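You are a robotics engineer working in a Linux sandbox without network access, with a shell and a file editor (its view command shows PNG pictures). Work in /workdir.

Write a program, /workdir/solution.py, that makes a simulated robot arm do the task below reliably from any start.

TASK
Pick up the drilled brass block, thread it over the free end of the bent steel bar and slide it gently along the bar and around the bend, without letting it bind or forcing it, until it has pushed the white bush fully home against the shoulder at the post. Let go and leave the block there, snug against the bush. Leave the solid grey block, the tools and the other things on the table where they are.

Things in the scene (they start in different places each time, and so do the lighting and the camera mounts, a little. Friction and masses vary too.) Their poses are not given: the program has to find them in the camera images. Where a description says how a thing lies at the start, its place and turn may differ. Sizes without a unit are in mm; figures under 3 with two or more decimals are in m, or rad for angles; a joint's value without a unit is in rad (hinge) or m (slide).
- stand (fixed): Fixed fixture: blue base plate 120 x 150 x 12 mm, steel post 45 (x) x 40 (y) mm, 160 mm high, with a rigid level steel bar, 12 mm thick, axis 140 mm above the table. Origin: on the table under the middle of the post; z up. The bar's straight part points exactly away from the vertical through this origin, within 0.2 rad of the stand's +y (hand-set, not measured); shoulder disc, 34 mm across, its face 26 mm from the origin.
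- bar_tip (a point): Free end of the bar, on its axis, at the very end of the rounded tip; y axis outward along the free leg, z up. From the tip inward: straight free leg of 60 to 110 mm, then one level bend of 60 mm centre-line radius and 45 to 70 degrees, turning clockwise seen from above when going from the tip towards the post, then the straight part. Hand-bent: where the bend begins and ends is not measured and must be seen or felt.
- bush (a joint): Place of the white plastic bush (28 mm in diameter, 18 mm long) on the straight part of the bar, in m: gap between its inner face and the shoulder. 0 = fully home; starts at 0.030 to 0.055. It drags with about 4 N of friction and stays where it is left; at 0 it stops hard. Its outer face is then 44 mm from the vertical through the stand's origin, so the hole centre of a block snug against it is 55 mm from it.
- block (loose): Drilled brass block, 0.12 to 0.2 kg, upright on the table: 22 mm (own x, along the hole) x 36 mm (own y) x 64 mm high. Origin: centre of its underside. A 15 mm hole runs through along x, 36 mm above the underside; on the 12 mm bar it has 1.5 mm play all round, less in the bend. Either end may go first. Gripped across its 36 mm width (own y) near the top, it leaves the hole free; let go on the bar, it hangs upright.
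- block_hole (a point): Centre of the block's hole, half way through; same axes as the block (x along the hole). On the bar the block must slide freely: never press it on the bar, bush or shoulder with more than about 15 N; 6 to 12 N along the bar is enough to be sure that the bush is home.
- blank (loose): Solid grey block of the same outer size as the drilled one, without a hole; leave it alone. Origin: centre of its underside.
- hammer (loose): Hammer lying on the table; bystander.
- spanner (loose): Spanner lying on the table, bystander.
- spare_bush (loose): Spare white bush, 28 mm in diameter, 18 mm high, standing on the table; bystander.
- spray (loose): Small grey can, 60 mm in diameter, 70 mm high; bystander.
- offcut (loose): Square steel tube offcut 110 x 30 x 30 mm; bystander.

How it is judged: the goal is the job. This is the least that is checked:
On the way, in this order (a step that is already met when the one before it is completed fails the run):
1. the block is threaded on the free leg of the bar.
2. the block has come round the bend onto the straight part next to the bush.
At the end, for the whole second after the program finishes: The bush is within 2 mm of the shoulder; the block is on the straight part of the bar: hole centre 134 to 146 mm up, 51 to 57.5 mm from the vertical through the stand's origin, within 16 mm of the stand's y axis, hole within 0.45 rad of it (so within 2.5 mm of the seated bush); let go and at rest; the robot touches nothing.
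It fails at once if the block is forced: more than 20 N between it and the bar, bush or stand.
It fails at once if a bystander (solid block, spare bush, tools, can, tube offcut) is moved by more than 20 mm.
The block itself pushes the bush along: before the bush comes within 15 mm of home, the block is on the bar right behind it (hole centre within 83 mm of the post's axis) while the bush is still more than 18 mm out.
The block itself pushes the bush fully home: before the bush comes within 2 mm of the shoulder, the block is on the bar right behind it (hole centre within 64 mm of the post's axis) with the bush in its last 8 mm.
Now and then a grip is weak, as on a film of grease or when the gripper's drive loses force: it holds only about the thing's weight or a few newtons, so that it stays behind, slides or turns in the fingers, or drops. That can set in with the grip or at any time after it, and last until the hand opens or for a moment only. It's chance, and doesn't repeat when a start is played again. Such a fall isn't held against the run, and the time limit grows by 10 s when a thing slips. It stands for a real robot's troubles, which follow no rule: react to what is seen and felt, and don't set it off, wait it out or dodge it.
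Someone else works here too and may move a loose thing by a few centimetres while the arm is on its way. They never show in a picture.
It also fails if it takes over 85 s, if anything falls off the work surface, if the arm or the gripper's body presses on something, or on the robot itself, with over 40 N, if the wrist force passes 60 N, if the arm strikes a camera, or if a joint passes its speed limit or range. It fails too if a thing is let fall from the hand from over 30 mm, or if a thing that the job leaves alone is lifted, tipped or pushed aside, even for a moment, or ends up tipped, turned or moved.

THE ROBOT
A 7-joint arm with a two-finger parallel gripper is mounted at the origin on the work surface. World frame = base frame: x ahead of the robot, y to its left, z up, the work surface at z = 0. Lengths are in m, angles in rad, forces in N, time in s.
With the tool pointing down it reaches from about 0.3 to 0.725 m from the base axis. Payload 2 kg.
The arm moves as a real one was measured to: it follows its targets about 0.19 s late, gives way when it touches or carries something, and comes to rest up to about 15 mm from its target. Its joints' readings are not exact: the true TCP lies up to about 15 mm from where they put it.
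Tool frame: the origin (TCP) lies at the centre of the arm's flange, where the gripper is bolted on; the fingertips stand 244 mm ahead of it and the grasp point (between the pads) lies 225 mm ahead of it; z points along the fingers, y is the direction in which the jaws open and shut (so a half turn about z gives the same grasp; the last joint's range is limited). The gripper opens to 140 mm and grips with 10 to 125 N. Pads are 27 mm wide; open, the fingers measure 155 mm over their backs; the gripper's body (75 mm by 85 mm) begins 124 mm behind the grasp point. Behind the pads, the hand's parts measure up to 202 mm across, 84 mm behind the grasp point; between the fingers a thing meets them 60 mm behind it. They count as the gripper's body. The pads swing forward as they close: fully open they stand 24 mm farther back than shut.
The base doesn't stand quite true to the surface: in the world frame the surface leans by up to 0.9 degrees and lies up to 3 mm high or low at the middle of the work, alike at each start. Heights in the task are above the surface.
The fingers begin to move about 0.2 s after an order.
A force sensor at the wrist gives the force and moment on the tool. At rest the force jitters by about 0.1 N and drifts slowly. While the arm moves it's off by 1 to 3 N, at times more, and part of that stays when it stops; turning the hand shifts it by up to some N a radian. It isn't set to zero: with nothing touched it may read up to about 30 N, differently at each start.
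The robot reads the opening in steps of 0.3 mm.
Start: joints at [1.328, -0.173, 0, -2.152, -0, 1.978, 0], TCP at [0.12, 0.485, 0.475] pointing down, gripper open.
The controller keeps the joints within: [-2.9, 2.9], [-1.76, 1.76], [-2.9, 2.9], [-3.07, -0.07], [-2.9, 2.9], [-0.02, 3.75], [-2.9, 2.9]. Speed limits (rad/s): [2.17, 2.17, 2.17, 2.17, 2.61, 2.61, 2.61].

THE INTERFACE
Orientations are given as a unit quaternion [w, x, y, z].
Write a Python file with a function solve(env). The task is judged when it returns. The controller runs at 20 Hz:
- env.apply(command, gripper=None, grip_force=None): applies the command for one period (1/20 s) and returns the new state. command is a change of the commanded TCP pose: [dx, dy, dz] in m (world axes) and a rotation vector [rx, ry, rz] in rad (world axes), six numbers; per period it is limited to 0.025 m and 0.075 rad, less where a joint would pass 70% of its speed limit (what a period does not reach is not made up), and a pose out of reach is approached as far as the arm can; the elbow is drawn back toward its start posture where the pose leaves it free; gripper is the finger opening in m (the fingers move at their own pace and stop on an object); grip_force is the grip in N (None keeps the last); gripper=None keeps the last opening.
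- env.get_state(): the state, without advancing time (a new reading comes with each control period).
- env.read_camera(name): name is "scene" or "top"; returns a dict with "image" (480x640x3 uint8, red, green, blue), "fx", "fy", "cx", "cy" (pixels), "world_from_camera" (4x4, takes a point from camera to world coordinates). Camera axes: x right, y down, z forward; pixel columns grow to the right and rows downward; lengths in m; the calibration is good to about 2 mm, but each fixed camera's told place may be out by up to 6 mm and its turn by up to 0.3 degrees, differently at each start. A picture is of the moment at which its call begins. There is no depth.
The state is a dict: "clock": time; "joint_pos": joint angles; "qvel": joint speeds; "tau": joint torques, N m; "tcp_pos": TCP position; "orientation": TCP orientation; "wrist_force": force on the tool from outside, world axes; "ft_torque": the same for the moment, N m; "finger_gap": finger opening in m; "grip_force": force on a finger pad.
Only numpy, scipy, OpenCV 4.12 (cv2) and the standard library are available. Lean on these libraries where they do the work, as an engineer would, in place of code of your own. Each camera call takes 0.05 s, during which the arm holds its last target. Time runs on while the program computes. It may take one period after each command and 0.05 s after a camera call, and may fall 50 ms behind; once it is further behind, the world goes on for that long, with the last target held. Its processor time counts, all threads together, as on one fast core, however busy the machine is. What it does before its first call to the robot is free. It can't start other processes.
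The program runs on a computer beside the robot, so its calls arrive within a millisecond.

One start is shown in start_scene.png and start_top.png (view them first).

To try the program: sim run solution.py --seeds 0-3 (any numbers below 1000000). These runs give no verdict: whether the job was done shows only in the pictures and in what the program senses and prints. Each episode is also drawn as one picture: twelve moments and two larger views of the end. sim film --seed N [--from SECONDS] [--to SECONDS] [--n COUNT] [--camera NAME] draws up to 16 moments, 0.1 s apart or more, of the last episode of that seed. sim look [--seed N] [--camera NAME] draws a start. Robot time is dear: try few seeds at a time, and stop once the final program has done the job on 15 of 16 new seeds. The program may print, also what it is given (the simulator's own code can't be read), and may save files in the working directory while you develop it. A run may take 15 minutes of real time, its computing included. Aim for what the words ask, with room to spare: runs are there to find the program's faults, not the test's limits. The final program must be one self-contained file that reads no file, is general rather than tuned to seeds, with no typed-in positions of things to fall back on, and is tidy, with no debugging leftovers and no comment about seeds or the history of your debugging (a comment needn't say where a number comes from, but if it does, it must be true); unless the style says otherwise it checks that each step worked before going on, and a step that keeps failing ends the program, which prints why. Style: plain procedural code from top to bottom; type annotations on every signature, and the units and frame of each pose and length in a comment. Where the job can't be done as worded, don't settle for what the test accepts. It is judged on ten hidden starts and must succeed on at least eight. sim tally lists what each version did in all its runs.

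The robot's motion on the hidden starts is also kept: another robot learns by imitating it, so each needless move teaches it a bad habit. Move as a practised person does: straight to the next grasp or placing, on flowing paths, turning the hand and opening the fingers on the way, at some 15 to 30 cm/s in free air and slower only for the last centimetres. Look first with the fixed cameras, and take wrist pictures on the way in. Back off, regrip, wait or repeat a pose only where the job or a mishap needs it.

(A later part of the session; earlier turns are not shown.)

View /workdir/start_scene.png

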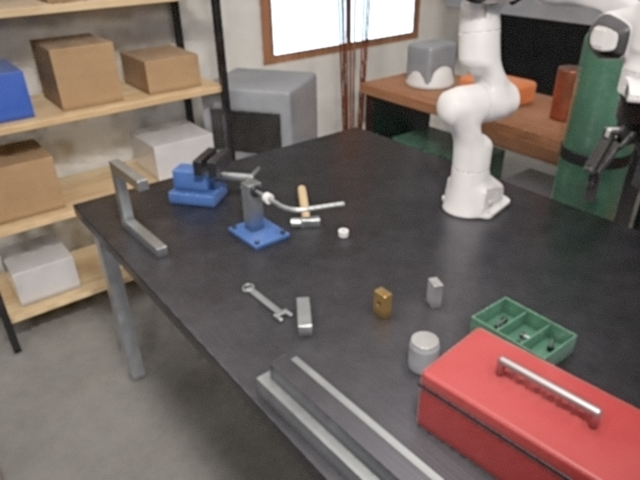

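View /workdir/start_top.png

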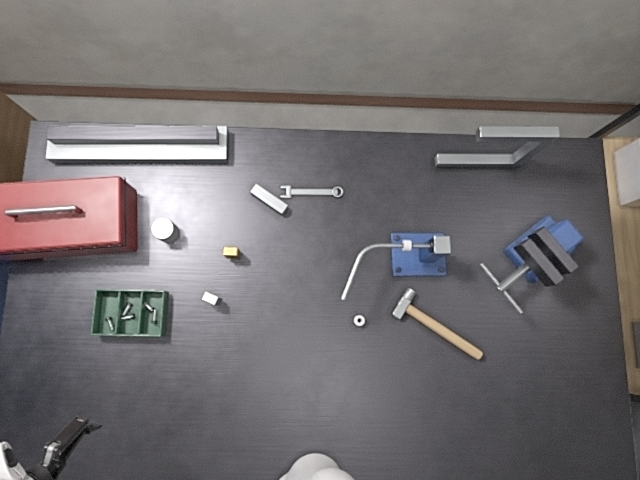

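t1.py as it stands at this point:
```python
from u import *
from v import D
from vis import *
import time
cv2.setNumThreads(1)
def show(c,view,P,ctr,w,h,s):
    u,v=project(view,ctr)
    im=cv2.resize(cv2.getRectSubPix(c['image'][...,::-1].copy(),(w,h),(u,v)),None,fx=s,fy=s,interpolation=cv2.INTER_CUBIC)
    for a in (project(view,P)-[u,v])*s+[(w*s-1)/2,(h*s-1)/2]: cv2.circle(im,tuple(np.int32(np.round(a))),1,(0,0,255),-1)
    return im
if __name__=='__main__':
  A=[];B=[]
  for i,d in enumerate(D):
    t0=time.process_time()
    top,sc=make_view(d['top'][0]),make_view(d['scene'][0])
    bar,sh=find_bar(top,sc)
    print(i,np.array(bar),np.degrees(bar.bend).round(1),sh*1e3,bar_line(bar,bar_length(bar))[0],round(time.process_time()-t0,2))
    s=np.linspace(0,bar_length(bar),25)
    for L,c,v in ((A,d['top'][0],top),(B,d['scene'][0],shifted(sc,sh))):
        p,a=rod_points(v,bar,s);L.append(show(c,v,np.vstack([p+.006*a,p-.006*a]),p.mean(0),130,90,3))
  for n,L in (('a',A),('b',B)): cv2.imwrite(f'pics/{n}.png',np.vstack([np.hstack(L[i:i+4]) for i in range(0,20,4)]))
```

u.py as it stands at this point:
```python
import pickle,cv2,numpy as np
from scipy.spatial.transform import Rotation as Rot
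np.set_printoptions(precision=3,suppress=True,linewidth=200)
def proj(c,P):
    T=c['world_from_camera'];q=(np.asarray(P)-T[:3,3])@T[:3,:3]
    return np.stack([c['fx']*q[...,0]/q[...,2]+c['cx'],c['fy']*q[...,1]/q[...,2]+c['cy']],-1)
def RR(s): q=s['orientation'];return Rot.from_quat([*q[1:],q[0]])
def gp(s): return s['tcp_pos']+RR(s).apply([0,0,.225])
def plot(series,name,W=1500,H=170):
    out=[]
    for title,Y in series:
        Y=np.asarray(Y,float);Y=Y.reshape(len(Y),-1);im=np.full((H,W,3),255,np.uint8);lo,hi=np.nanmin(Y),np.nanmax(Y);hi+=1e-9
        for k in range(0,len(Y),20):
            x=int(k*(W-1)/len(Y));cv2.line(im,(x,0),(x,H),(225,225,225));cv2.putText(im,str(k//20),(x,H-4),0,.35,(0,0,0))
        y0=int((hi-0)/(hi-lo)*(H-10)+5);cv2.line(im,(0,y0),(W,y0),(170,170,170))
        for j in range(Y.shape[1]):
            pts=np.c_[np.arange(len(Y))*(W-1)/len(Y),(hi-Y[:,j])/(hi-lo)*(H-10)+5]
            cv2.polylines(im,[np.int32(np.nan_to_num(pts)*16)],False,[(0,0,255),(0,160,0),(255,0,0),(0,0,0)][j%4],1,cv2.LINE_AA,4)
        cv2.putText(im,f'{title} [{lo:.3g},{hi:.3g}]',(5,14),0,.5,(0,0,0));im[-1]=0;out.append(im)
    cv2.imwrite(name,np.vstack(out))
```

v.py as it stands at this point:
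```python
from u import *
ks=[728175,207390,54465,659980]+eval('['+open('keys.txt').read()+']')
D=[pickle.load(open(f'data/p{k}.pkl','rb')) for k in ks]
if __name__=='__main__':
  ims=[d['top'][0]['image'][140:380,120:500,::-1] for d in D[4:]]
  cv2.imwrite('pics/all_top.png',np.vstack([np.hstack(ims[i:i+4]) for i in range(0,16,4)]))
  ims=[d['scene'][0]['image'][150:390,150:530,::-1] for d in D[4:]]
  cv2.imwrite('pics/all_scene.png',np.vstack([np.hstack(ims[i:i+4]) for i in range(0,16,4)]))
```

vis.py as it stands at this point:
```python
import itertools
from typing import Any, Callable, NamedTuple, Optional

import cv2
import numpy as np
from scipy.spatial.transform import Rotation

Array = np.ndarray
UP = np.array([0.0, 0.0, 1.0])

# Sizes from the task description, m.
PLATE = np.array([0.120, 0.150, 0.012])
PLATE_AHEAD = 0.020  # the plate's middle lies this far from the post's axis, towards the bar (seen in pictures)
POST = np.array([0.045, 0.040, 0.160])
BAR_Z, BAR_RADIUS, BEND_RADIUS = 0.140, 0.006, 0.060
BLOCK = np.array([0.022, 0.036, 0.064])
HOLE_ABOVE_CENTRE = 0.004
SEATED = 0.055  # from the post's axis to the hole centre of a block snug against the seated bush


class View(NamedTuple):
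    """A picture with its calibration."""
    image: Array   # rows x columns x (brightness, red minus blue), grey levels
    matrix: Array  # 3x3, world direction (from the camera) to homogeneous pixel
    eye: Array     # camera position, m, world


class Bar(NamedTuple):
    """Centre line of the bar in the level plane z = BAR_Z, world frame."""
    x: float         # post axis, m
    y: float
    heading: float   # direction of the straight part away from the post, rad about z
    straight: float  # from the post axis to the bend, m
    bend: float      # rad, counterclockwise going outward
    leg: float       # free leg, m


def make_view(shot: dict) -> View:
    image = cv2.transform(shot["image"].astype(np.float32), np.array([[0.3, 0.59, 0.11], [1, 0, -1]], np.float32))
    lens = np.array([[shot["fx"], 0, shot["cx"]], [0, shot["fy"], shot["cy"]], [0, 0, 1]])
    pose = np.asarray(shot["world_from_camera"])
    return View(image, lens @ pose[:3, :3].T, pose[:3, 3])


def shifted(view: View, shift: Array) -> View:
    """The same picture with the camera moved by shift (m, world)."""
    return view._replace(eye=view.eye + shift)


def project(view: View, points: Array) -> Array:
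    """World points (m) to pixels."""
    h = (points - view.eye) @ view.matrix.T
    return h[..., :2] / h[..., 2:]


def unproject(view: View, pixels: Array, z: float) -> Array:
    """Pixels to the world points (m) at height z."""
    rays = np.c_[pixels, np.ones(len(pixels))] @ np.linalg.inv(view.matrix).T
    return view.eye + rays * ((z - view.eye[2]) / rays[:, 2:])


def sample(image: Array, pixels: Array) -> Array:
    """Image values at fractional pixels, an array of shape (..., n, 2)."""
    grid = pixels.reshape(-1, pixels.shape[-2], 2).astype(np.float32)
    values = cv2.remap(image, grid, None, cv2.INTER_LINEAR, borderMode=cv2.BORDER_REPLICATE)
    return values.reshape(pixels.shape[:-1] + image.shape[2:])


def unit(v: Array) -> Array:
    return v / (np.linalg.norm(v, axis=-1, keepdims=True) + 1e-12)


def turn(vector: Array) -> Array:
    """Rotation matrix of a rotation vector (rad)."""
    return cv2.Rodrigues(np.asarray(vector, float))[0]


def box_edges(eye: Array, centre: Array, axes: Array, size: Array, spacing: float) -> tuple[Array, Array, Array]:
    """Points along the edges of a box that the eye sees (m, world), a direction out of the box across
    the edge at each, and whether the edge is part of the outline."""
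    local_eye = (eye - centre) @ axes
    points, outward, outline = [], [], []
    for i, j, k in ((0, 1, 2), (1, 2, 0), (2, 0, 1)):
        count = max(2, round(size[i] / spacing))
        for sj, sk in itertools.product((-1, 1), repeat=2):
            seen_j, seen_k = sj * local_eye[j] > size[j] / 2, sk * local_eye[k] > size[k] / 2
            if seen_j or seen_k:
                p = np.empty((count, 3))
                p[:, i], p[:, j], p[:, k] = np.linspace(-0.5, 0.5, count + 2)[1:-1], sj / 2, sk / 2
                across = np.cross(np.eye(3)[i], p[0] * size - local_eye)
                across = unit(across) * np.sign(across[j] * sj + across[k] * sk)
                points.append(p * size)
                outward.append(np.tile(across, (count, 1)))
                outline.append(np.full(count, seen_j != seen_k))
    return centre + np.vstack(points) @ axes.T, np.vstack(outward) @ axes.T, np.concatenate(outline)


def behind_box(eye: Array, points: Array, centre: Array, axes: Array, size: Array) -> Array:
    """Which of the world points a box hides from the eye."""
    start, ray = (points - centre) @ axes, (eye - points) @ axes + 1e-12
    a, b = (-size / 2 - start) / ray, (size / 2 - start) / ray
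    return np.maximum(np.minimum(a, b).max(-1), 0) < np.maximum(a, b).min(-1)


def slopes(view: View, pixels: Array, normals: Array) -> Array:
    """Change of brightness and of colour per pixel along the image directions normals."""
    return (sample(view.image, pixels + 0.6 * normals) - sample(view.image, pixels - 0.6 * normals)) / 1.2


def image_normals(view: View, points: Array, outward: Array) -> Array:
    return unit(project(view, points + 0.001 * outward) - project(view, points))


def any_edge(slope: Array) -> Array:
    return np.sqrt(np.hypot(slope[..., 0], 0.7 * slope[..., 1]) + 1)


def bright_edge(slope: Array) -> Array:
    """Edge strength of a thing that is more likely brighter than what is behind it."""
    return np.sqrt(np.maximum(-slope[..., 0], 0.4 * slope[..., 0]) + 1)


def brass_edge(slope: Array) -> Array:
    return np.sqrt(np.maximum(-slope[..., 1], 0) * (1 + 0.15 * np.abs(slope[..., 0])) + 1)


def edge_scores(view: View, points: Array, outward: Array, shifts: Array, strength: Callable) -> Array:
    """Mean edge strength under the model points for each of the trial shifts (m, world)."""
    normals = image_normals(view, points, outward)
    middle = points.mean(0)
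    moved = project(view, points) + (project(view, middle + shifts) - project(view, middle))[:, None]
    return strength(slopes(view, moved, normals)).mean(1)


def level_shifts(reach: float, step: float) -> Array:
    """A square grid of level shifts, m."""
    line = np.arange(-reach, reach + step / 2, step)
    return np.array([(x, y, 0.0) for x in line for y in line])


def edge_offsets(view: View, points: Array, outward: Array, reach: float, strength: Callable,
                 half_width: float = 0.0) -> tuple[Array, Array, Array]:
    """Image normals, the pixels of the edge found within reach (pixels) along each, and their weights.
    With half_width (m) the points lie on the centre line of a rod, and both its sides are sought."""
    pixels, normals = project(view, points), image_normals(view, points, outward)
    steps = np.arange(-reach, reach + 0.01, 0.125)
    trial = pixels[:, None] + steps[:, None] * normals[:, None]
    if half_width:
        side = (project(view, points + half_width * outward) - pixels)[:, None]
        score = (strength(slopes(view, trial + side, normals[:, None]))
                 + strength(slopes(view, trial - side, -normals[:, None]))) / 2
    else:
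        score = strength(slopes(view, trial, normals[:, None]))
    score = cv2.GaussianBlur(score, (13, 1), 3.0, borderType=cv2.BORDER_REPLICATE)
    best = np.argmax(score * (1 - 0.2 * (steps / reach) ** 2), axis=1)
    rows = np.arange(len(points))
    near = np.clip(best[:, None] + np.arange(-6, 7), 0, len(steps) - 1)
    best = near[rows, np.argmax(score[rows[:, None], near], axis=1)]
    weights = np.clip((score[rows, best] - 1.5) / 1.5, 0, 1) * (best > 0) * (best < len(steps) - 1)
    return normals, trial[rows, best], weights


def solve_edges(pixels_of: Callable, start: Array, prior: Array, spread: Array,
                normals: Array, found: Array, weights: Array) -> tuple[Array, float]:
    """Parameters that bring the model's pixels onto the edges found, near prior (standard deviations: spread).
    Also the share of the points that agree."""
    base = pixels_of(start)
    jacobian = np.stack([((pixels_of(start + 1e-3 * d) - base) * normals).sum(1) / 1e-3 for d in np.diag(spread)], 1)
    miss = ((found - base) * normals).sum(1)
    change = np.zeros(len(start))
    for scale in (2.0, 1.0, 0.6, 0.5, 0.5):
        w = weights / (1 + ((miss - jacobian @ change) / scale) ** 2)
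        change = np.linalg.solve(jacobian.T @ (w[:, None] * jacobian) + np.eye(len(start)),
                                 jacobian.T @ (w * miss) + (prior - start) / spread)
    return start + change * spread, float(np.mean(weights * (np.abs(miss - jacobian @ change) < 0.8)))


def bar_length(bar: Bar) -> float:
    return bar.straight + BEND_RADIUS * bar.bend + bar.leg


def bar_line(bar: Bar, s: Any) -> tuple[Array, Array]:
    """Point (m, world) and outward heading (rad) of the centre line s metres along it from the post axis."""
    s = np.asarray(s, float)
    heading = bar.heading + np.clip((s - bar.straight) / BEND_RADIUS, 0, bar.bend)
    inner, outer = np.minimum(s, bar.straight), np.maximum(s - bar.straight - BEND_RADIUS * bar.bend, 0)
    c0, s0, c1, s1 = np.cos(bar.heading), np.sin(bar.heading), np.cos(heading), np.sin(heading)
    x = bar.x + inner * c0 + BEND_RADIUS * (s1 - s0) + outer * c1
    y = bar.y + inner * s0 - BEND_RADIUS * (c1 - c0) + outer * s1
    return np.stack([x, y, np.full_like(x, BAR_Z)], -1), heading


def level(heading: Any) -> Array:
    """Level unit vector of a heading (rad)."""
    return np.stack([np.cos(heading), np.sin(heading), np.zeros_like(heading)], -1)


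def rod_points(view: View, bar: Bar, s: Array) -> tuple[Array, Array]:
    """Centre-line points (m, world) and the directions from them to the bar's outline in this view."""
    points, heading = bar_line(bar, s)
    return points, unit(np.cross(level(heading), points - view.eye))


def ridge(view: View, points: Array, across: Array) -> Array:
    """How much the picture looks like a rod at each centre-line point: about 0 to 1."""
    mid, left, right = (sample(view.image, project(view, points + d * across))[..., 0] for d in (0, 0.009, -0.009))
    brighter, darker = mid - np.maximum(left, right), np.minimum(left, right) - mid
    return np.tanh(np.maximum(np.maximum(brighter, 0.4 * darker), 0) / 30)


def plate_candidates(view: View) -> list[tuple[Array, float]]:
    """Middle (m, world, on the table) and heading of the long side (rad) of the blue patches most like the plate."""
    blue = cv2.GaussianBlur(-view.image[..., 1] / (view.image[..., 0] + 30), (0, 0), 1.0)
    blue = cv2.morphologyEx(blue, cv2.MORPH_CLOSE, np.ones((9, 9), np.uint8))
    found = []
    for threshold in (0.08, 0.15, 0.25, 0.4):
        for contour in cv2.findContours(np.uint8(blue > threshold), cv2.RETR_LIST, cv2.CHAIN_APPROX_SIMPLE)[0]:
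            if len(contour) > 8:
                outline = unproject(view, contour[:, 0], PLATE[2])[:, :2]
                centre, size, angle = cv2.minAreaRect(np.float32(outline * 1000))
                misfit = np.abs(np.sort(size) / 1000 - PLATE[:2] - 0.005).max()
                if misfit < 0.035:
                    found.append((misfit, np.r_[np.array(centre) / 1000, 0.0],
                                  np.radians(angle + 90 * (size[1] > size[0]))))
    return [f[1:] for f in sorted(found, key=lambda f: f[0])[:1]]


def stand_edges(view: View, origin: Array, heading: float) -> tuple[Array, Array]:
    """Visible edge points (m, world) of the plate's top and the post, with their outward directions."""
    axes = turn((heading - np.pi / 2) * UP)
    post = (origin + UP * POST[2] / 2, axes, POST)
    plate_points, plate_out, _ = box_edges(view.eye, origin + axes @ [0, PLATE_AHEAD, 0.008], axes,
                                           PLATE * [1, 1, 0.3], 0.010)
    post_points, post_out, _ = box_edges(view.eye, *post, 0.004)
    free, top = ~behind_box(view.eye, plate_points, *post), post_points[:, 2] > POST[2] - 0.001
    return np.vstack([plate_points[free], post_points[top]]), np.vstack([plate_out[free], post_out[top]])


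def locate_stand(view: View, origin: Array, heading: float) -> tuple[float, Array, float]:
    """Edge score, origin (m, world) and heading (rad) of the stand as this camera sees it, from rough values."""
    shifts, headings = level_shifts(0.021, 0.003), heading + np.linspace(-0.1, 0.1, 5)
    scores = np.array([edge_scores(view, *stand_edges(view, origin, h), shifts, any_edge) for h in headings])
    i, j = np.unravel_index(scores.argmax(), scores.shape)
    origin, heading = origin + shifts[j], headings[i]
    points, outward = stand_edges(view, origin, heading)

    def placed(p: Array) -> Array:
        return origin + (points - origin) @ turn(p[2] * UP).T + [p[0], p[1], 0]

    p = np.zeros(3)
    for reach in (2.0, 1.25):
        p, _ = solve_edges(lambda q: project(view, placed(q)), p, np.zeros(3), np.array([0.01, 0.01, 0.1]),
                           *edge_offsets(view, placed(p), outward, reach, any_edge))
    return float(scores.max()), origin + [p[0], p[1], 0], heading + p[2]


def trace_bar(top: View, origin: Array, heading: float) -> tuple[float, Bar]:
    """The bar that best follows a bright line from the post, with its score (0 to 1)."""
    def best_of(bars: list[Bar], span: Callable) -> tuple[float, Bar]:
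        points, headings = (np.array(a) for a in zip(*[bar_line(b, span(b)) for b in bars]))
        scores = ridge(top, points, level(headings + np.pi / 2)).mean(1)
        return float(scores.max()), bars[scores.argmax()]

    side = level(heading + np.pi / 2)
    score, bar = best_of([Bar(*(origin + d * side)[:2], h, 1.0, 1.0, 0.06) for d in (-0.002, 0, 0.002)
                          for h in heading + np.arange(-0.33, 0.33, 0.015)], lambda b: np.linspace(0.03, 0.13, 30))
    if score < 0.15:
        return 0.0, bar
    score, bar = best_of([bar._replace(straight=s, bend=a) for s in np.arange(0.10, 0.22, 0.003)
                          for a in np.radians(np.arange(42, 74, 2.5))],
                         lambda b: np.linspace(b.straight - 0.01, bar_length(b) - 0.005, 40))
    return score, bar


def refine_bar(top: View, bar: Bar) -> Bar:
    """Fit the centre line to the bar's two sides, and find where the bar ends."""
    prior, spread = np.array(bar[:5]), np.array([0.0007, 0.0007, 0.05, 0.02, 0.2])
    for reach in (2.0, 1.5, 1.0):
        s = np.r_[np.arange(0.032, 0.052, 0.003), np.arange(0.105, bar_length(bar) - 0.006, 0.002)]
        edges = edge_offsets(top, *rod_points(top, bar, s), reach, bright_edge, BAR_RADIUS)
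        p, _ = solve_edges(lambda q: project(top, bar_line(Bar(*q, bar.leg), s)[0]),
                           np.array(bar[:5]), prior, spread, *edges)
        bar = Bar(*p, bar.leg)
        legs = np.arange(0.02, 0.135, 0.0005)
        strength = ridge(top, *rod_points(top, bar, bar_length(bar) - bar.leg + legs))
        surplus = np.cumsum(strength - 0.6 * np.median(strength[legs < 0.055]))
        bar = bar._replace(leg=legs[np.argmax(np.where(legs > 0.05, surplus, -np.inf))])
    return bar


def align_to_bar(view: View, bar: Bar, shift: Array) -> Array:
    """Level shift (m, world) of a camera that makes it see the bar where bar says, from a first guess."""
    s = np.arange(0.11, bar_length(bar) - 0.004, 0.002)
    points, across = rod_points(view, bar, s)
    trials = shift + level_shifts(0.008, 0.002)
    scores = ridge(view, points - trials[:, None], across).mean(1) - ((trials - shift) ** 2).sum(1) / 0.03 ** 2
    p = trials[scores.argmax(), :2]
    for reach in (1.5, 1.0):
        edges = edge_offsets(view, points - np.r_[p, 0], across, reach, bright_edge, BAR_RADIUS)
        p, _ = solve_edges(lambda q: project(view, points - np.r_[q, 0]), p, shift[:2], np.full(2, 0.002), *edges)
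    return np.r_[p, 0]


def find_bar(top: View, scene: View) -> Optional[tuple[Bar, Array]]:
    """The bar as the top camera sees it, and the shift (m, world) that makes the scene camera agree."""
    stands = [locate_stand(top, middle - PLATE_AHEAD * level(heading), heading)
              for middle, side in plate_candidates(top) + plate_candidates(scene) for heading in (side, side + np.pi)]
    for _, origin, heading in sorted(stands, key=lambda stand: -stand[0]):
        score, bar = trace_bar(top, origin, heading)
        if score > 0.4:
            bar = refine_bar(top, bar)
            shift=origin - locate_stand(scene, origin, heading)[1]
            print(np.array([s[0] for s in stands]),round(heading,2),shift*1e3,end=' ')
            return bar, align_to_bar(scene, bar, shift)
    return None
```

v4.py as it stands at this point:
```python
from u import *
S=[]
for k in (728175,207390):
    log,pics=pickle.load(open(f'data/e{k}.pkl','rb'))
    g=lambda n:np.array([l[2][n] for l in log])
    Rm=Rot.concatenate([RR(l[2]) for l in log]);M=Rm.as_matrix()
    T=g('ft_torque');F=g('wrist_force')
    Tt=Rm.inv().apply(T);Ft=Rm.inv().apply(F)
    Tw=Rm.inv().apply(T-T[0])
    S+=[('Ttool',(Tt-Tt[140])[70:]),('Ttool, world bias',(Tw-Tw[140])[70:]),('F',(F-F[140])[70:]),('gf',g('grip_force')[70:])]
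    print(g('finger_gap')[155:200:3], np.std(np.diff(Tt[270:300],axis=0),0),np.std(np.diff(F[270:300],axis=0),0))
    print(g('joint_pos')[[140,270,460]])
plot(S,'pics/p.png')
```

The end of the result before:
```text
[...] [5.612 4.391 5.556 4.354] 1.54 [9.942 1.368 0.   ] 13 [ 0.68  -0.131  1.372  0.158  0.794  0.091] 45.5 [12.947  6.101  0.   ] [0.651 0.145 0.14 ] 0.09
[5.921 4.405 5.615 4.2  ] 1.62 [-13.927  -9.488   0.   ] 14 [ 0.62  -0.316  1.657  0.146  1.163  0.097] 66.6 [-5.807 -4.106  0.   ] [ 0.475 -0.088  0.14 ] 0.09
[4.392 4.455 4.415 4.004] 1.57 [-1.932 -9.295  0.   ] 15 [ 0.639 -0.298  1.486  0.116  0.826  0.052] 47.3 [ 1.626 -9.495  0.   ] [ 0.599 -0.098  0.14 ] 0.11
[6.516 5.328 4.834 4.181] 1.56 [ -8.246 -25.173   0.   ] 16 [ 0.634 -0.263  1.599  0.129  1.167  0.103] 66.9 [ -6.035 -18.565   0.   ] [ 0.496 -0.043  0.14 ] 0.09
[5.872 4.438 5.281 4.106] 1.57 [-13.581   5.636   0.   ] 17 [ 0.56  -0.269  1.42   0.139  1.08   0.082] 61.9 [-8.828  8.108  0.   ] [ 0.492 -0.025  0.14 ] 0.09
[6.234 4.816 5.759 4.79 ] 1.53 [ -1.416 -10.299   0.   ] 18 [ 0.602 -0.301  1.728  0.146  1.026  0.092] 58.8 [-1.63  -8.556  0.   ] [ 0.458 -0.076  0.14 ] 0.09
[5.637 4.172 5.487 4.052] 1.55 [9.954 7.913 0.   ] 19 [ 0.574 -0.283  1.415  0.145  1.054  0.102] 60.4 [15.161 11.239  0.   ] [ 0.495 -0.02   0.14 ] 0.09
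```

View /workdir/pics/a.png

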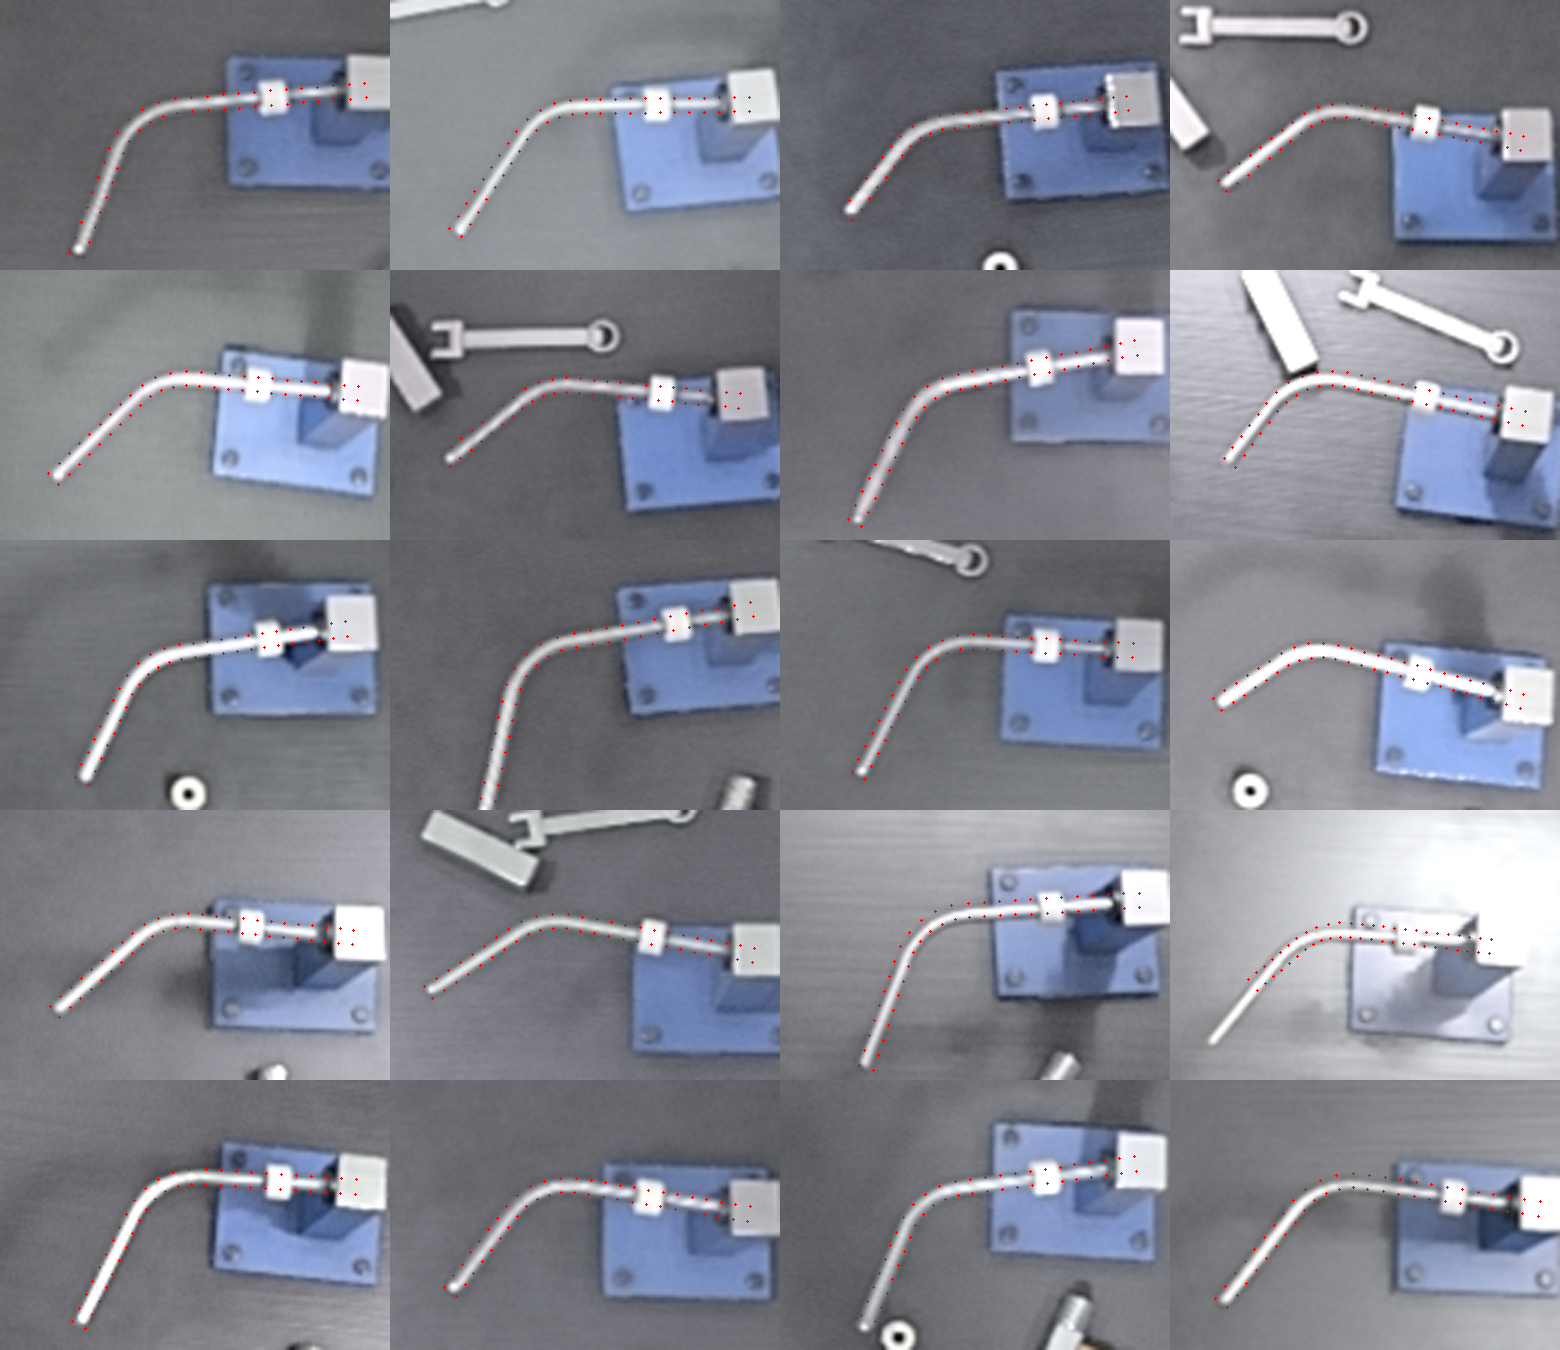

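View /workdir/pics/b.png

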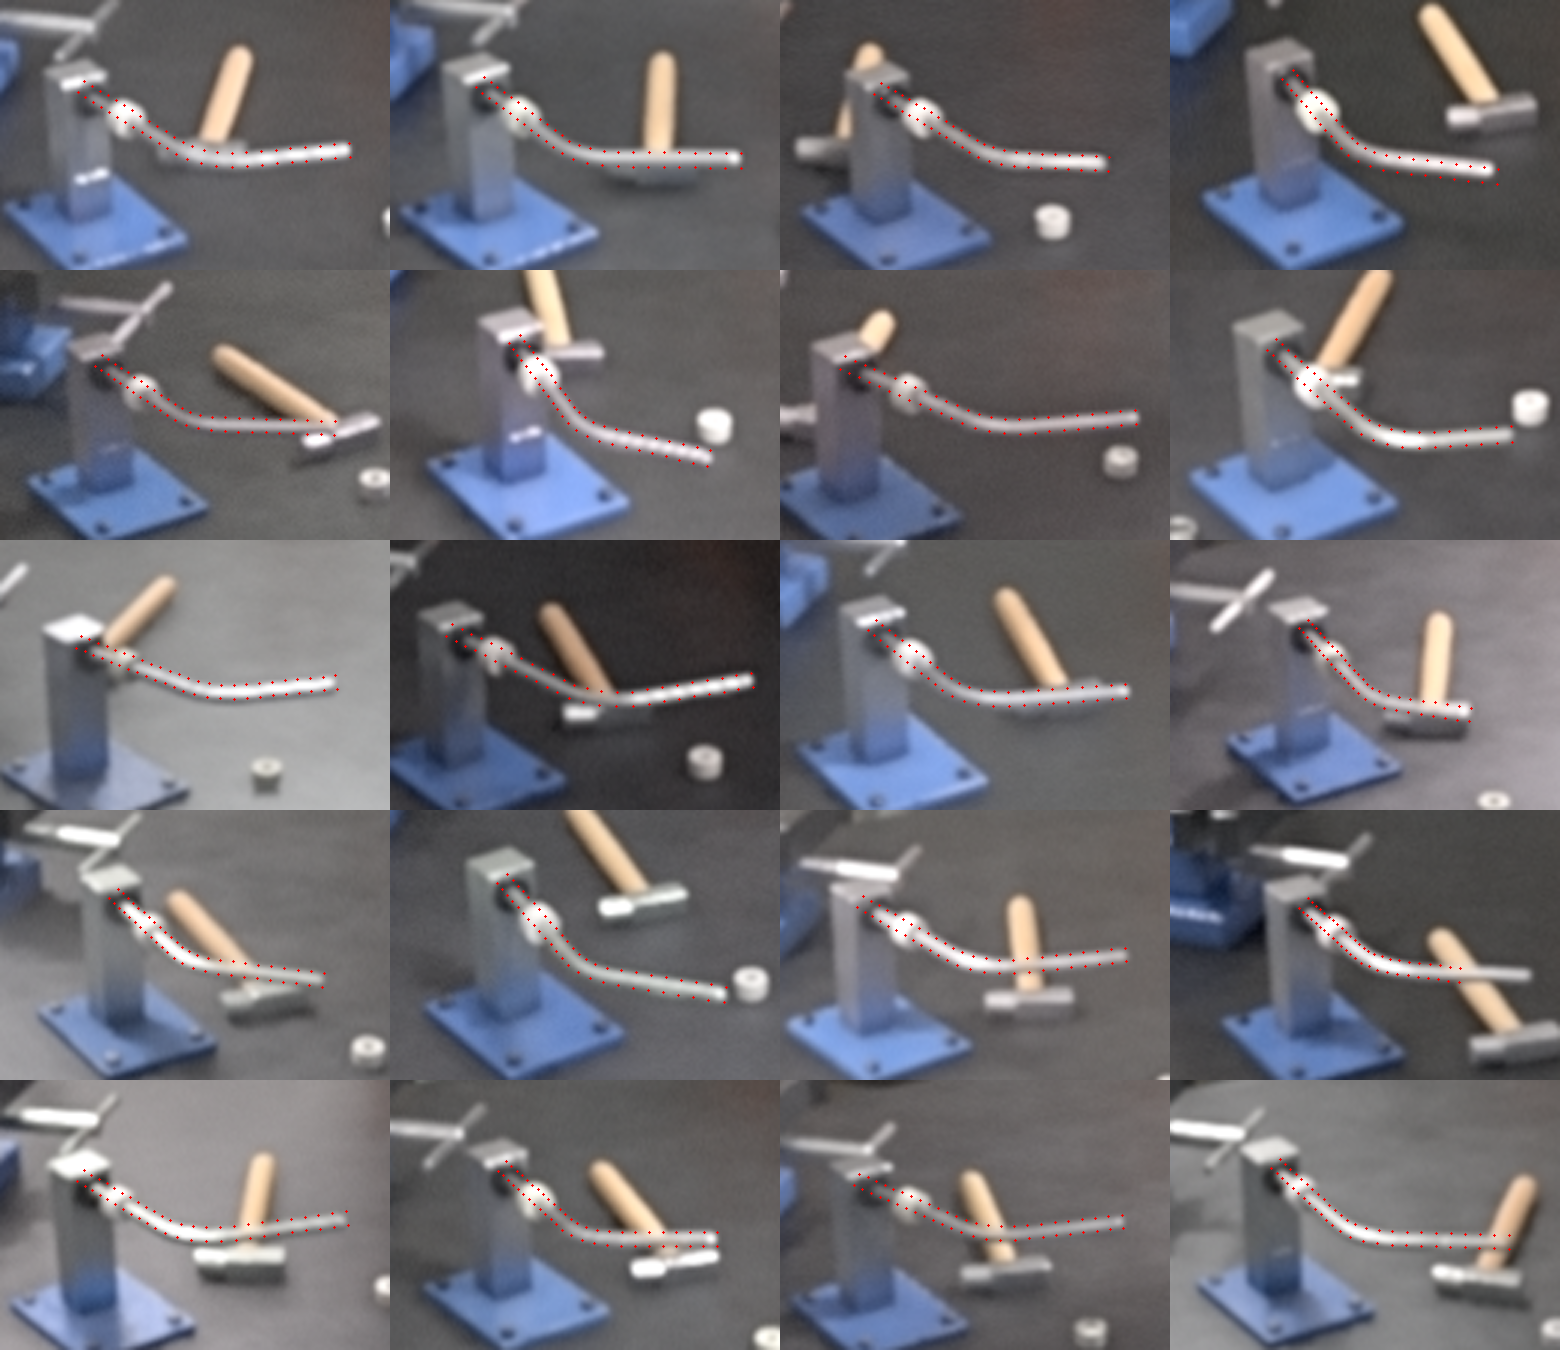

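```bash
cd /workdir; python3 - <<'E'
s=open('vis.py').read()
s=s.replace('''    image = cv2.transform(shot["image"].astype(np.float32), np.array([[0.3, 0.59, 0.11], [1, 0, -1]], np.float32))
''','''    red, green, blue = cv2.split(shot["image"])
    image = cv2.merge([cv2.cvtColor(shot["image"], cv2.COLOR_RGB2GRAY).astype(np.float32),
                       cv2.subtract(cv2.min(red, green), blue, dtype=cv2.CV_32F)])
''').replace("red minus blue","yellowness")
i=s.index("def level_shifts");j=s.index("def edge_offsets")
s=s[:i]+'''def level_shifts(view: View, point: Array, reach: float, step: float = 1.0) -> Array:
    """Level shifts (m, world) that move a point over a square grid of pixels, reach pixels each way."""
    line = np.arange(-reach, reach + step / 2, step)
    grid = np.stack(np.meshgrid(line, line), -1).reshape(-1, 2)
    return unproject(view, project(view, point) + grid, point[2]) - point


'''+s[j:]
s=s.replace("level_shifts(0.021, 0.003)","level_shifts(view, origin, 8)")
s=s.replace('''    trials = shift + level_shifts(0.008, 0.002)
    scores = ridge(view, points - trials[:, None], across).mean(1) - ((trials - shift) ** 2).sum(1) / 0.03 ** 2''','''    trials = shift + level_shifts(view, points.mean(0), 3, 0.5)
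    scores = ridge(view, points - trials[:, None], across).mean(1) - ((trials - shift) ** 2).sum(1) / 0.04 ** 2''')
s=s.replace("bright_edge, BAR_RADIUS)","bright_edge, BAR_LIT)")
s=s.replace("BLOCK = ","BAR_LIT = 0.005  # half the width of the bar's bright part in a picture\nBLOCK = ")
s=s.replace("(0, 0.009, -0.009))","(0, 0.008, -0.008))")
s=s.replace("return np.tanh(np.maximum(np.maximum(brighter, 0.4 * darker), 0) / 30)","contrast = np.maximum(np.maximum(brighter, 0.4 * darker), 0)\n    return contrast / (contrast + 30)")
s=s.replace('''    if score < 0.15:
        return 0.0, bar
''','').replace("    score, bar = best_of([Bar","    _, bar = best_of([Bar").replace("    score, bar = best_of([bar._","    return best_of([bar._").replace("    return score, bar\n","")
s=s.replace("np.arange(0.10, 0.22, 0.003)","np.arange(0.11, 0.19, 0.003)")
s=s.replace("strength - 0.6 * np.median","strength - 0.7 * np.median")
i=s.index("    stands = [locate_stand")
s=s[:i]+'''    stands = []
    for middle, side in plate_candidates(top) + plate_candidates(scene):
        for direction in (side, side + np.pi):
            top_score, origin, heading = locate_stand(top, middle - PLATE_AHEAD * level(direction), direction)
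            scene_score, seen, _ = locate_stand(scene, origin, heading)
            stands.append((top_score + scene_score, origin, heading, origin - seen))
    for _, origin, heading, shift in sorted(stands, key=lambda stand: -stand[0]):
        score, bar = trace_bar(top, origin, heading)
        if score > 0.25:
            bar = refine_bar(top, bar)
            print(np.array([s[0] for s in stands]),round(score,2),shift*1e3,end=' ')
            return bar, align_to_bar(scene, bar, shift)
    return None


def finger_boxes(tool: Pose, gap: float) -> list[tuple[Array, Array, Array]]:
    """Centre (m, world), axes and size of the boxes that make up the two fingers at an opening gap (m).
    The pads come first. The links' sizes are read from pictures."""
    swing = np.arcsin(gap / 0.2 - 0.049)
    out, ahead = 0.1 * np.sin(swing), 0.1 * np.cos(swing) - 0.1
    pad = gap / 2 + 0.00375
    links = [((pad, ahead + 0.019), (pad, ahead - 0.046), 0.0075, 0.027),
             ((pad + 0.006, ahead - 0.014), (pad + 0.006, ahead - 0.046), 0.006, 0.015),
             ((0.0127 + out, ahead - 0.051), (0.0127, -0.151), 0.008, 0.037),
             ((0.0315 + out, ahead - 0.058), (0.0315, -0.158), 0.010, 0.027)]
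    boxes = []
    for (y0, z0), (y1, z1), thickness, width in links:
        for side in (-1, 1):
            along = np.array([0, side * (y0 - y1), z0 - z1])
            axes = np.stack([[1, 0, 0], np.cross(unit(along), [1, 0, 0]), unit(along)], 1)
            boxes.append((tool.position + tool.axes @ [0, side * (y0 + y1) / 2, (z0 + z1) / 2], tool.axes @ axes,
                          np.array([width, thickness, np.linalg.norm(along)])))
    return boxes
'''
s=s.replace("class Bar(",'''class Pose(NamedTuple):
    position: Array  # m
    axes: Array      # 3x3, the frame's axes as columns


class Bar(''')
open('vis.py','w').write(s)
E
python3 t1.py
cat > t3.py <<'E'
from u import *
from vis import *
from t1 import show
R=[]
for k in (207390,728175):
    log,pics=pickle.load(open(f'data/e{k}.pkl','rb'))
    for ci in (2,3):
      r=[]
      bg=make_view(pics[0][ci])
      for j in (1,2,6,8):
        s=pics[j][1];c=pics[j][ci];v=make_view(c);tool=Pose(gp(s),RR(s).as_matrix())
        B=finger_boxes(tool,s['finger_gap']);E=[box_edges(v.eye,*b,0.006) for b in B]
        P=[];O=[]
        for i,(p,o,ol) in enumerate(E):
            keep=ol.copy()
            for m,b in enumerate(B):
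                if m!=i: keep&=~behind_box(v.eye,p,*b)
            keep&=((p-tool.position)@tool.axes[:,2]>-0.11)
            P.append(p[keep]);O.append(o[keep])
        P=np.vstack(P);O=np.vstack(O)
        sh=level_shifts(v,tool.position,9)
        sc=edge_scores(v,P,O,sh,lambda s:np.tanh(np.abs(s[...,0])/8))
        print(k,ci,j,sh[sc.argmax()]*1e3,sc.max(),np.median(sc))
        r.append(show(c,v,P+sh[sc.argmax()],tool.position-tool.axes[:,2]*.04,76,70,5))
      R.append(np.hstack(r))
cv2.imwrite('pics/c.png',np.vstack(R))
E
python3 t3.py
```

View /workdir/pics/c.png

```text
[10.522  8.667 10.348  8.561] 0.78 [13.624  3.286  0.   ] 0 [ 0.641 -0.248  1.637  0.155  1.104  0.092] 63.3 [18.821  9.53   0.   ] [ 0.51  -0.006  0.14 ] 0.15
[10.723  8.817 10.577  8.732] 0.75 [-12.492  -6.114   0.   ] 1 [ 0.658 -0.228  1.536  0.141  0.974  0.101] 55.8 [-10.121   1.552   0.   ] [0.557 0.023 0.14 ] 0.15
[10.695  9.511  8.24   7.454] 0.8 [  2.368 -17.166   0.   ] 2 [ 0.557 -0.172  1.564  0.15   0.808  0.07 ] 46.3 [  4.583 -12.319   0.   ] [0.49 0.07 0.14] 0.14
[11.034  9.038 10.797  8.78 ] 0.81 [ -3.461 -12.403   0.   ] 3 [ 0.694 -0.186  1.41   0.143  0.856  0.084] 49.1 [ 3.269 -4.308  0.   ] [0.65  0.067 0.14 ] 0.14
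[11.077  9.374 11.052  9.16 ] 0.78 [-3.181  4.047  0.   ] 4 [ 0.648 -0.288  1.568  0.14   0.857  0.098] 49.1 [1.431 8.55  0.   ] [ 0.554 -0.038  0.14 ] 0.13
[11.379  9.824 11.36   9.801] 0.79 [-3.335  7.933  0.   ] 5 [ 0.668 -0.119  1.36   0.139  0.806  0.081] 46.2 [ 3.251 11.848  0.   ] [0.643 0.13  0.14 ] 0.13
[9.809 8.092 9.947 8.256] 0.77 [-6.186  1.079  0.   ] 6 [ 0.608 -0.156  1.762  0.15   0.935  0.092] 53.6 [-3.3    6.449  0.   ] [0.464 0.074 0.14 ] 0.14
[10.845  9.088 10.992  8.911] 0.75 [ 3.42  -2.704  0.   ] 7 [ 0.679 -0.104  1.464  0.156  1.148  0.059] 65.8 [9.261 1.523 0.   ] [0.616 0.139 0.14 ] 0.14
[11.255  9.354] 0.83 [-0.328  0.752  0.   ] 8 [ 0.57  -0.215  1.737  0.139  0.961  0.082] 55.1 [4.679 5.465 0.   ] [0.44  0.002 0.14 ] 0.09
[10.276  8.98  10.077  8.799] 0.8 [  5.568 -10.712   0.   ] 9 [ 0.619 -0.197  1.699  0.157  1.175  0.102] 67.3 [ 9.197 -4.227  0.   ] [0.457 0.036 0.14 ] 0.13
[10.66   8.93   9.832  8.722] 0.77 [-2.439 -8.655  0.   ] 10 [ 0.672 -0.21   1.533  0.133  1.158  0.093] 66.4 [ 0.611 -3.425  0.   ] [0.56 0.02 0.14] 0.14
[11.386  9.38  11.12   9.223] 0.79 [-3.552  5.091  0.   ] 11 [ 0.539 -0.283  1.393  0.157  0.829  0.063] 47.5 [0.53  7.556 0.   ] [ 0.517 -0.031  0.14 ] 0.15
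[10.25   8.276 10.106  8.138] 0.81 [-2.149 -1.403  0.   ] 12 [ 0.618 -0.259  1.471  0.134  0.833  0.093] 47.7 [1.228 2.417 0.   ] [ 0.554 -0.011  0.14 ] 0.15
[10.154  8.255 10.042  8.178] 0.78 [10.273  2.202  0.   ] 13 [ 0.68  -0.131  1.372  0.158  0.791  0.091] 45.3 [13.672  6.819  0.   ] [0.651 0.145 0.14 ] 0.14
[10.471  8.643 10.704  8.908] 0.76 [-13.748 -10.124   0.   ] 14 [ 0.62  -0.316  1.673  0.145  1.099  0.097] 63.0 [-7.224 -3.571  0.   ] [ 0.476 -0.087  0.14 ] 0.14
[7.478 7.321 8.541 7.974] 0.68 [-2.901 -9.757  0.   ] 15 [ 0.639 -0.299  1.506  0.126  0.997  0.095] 57.1 [ 1.872 -6.685  0.   ] [ 0.548 -0.064  0.14 ] 0.12
[11.517 10.042  9.798  8.656] 0.83 [ -9.06  -26.552   0.   ] 16 [ 0.634 -0.263  1.597  0.128  1.167  0.103] 66.9 [ -6.258 -19.326   0.   ] [ 0.497 -0.043  0.14 ] 0.14
[10.443  8.431 10.327  8.312] 0.79 [-13.627   5.744   0.   ] 17 [ 0.562 -0.269  1.433  0.139  1.061  0.082] 60.8 [-8.14   8.776  0.   ] [ 0.492 -0.026  0.14 ] 0.14
[10.468  8.863 10.507  9.02 ] 0.78 [ -1.556 -16.333   0.   ] 18 [ 0.602 -0.301  1.728  0.147  1.031  0.09 ] 59.1 [ -0.675 -10.05    0.   ] [ 0.458 -0.076  0.14 ] 0.14
[10.282  8.334 10.314  8.322] 0.81 [8.56  7.276 0.   ] 19 [ 0.576 -0.283  1.452  0.15   1.019  0.097] 58.4 [12.34  12.294  0.   ] [ 0.496 -0.021  0.14 ] 0.14
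207390 2 1 [-9.267  4.837  0.   ] 0.8436553 0.46414965
207390 2 2 [-9.778  5.13  -0.   ] 0.8225653 0.478456
207390 2 6 [-9.305  7.646 -0.   ] 0.80268145 0.46386218
207390 2 8 [-11.514  10.033   0.   ] 0.87555325 0.48563695
207390 3 1 [17.235 16.835  0.   ] 0.71114486 0.508421
207390 3 2 [8.55  5.154 0.   ] 0.6682024 0.43742976
207390 3 6 [14.76  17.091  0.   ] 0.71935964 0.44620338
207390 3 8 [-0.339  6.99  -0.   ] 0.7982134 0.49619192
728175 2 1 [-7.135 12.06  -0.   ] 0.62576187 0.43931392
728175 2 2 [-5.379 -5.181  0.   ] 0.57059556 0.42719546
728175 2 6 [ 0.  0. -0.] 0.78912073 0.53601354
728175 2 8 [-2.23   4.781  0.   ] 0.7887898 0.5103336
728175 3 1 [-16.081   1.076   0.   ] 0.49144122 0.2941659
728175 3 2 [-18.632  -1.556   0.   ] 0.4893741 0.28772914
728175 3 6 [-11.955   1.479   0.   ] 0.6645472 0.42727575
728175 3 8 [-43.887 -23.293   0.   ] 0.65958107 0.44859025
```

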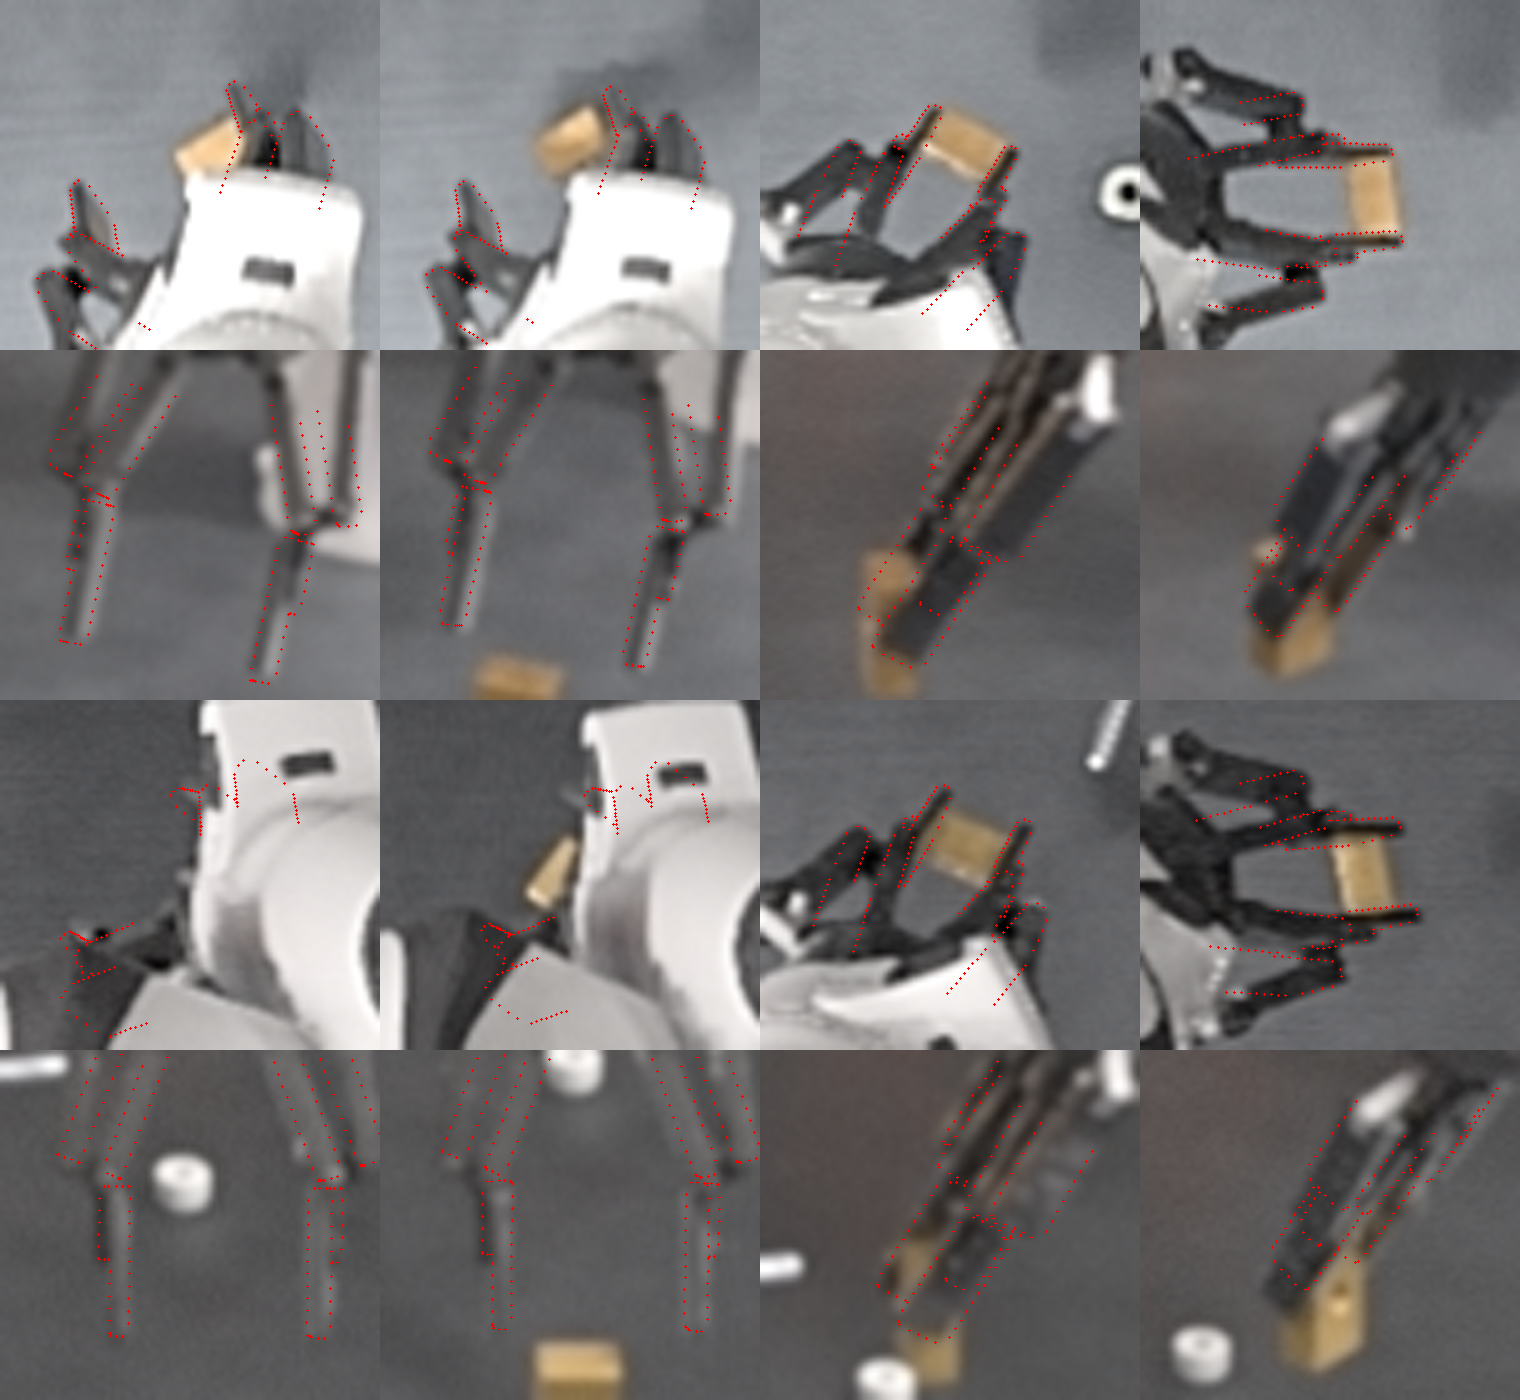

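```bash
cd /workdir; cat > t4.py <<'E'
from u import *
from v import D
from vis import *
import io,contextlib
T=[]
for i,d in enumerate(D):
    top,sc=make_view(d['top'][0]),make_view(d['scene'][0])
    with contextlib.redirect_stdout(io.StringIO()): bar,sh=find_bar(top,sc)
    s=np.arange(0.1,bar_length(bar)+.012,0.001);t=np.arange(-.018,.01801,.0005)
    r=[]
    for v in (top,shifted(sc,sh)):
        p,a=rod_points(v,bar,s);im=sample(v.image,project(v,p[None]+t[:,None,None]*a[None]))[...,0]
        pr=np.median(im[:,-70:-15],1)
        o=np.zeros((73,380),np.uint8);o[:,:len(s)][:]=im[:,:380]
        for k in range(73): o[k,250+int(pr[k]/2)]=255
        o=cv2.cvtColor(o,cv2.COLOR_GRAY2BGR);o[[24,48],::4]=(0,0,255);o[-1]=(0,255,0);r.append(o)
    T.append(np.hstack(r))
cv2.imwrite('pics/a.png',np.hstack([np.vstack(T[:10]),np.vstack(T[10:])]))
E
python3 t4.py
```

View /workdir/pics/a.png

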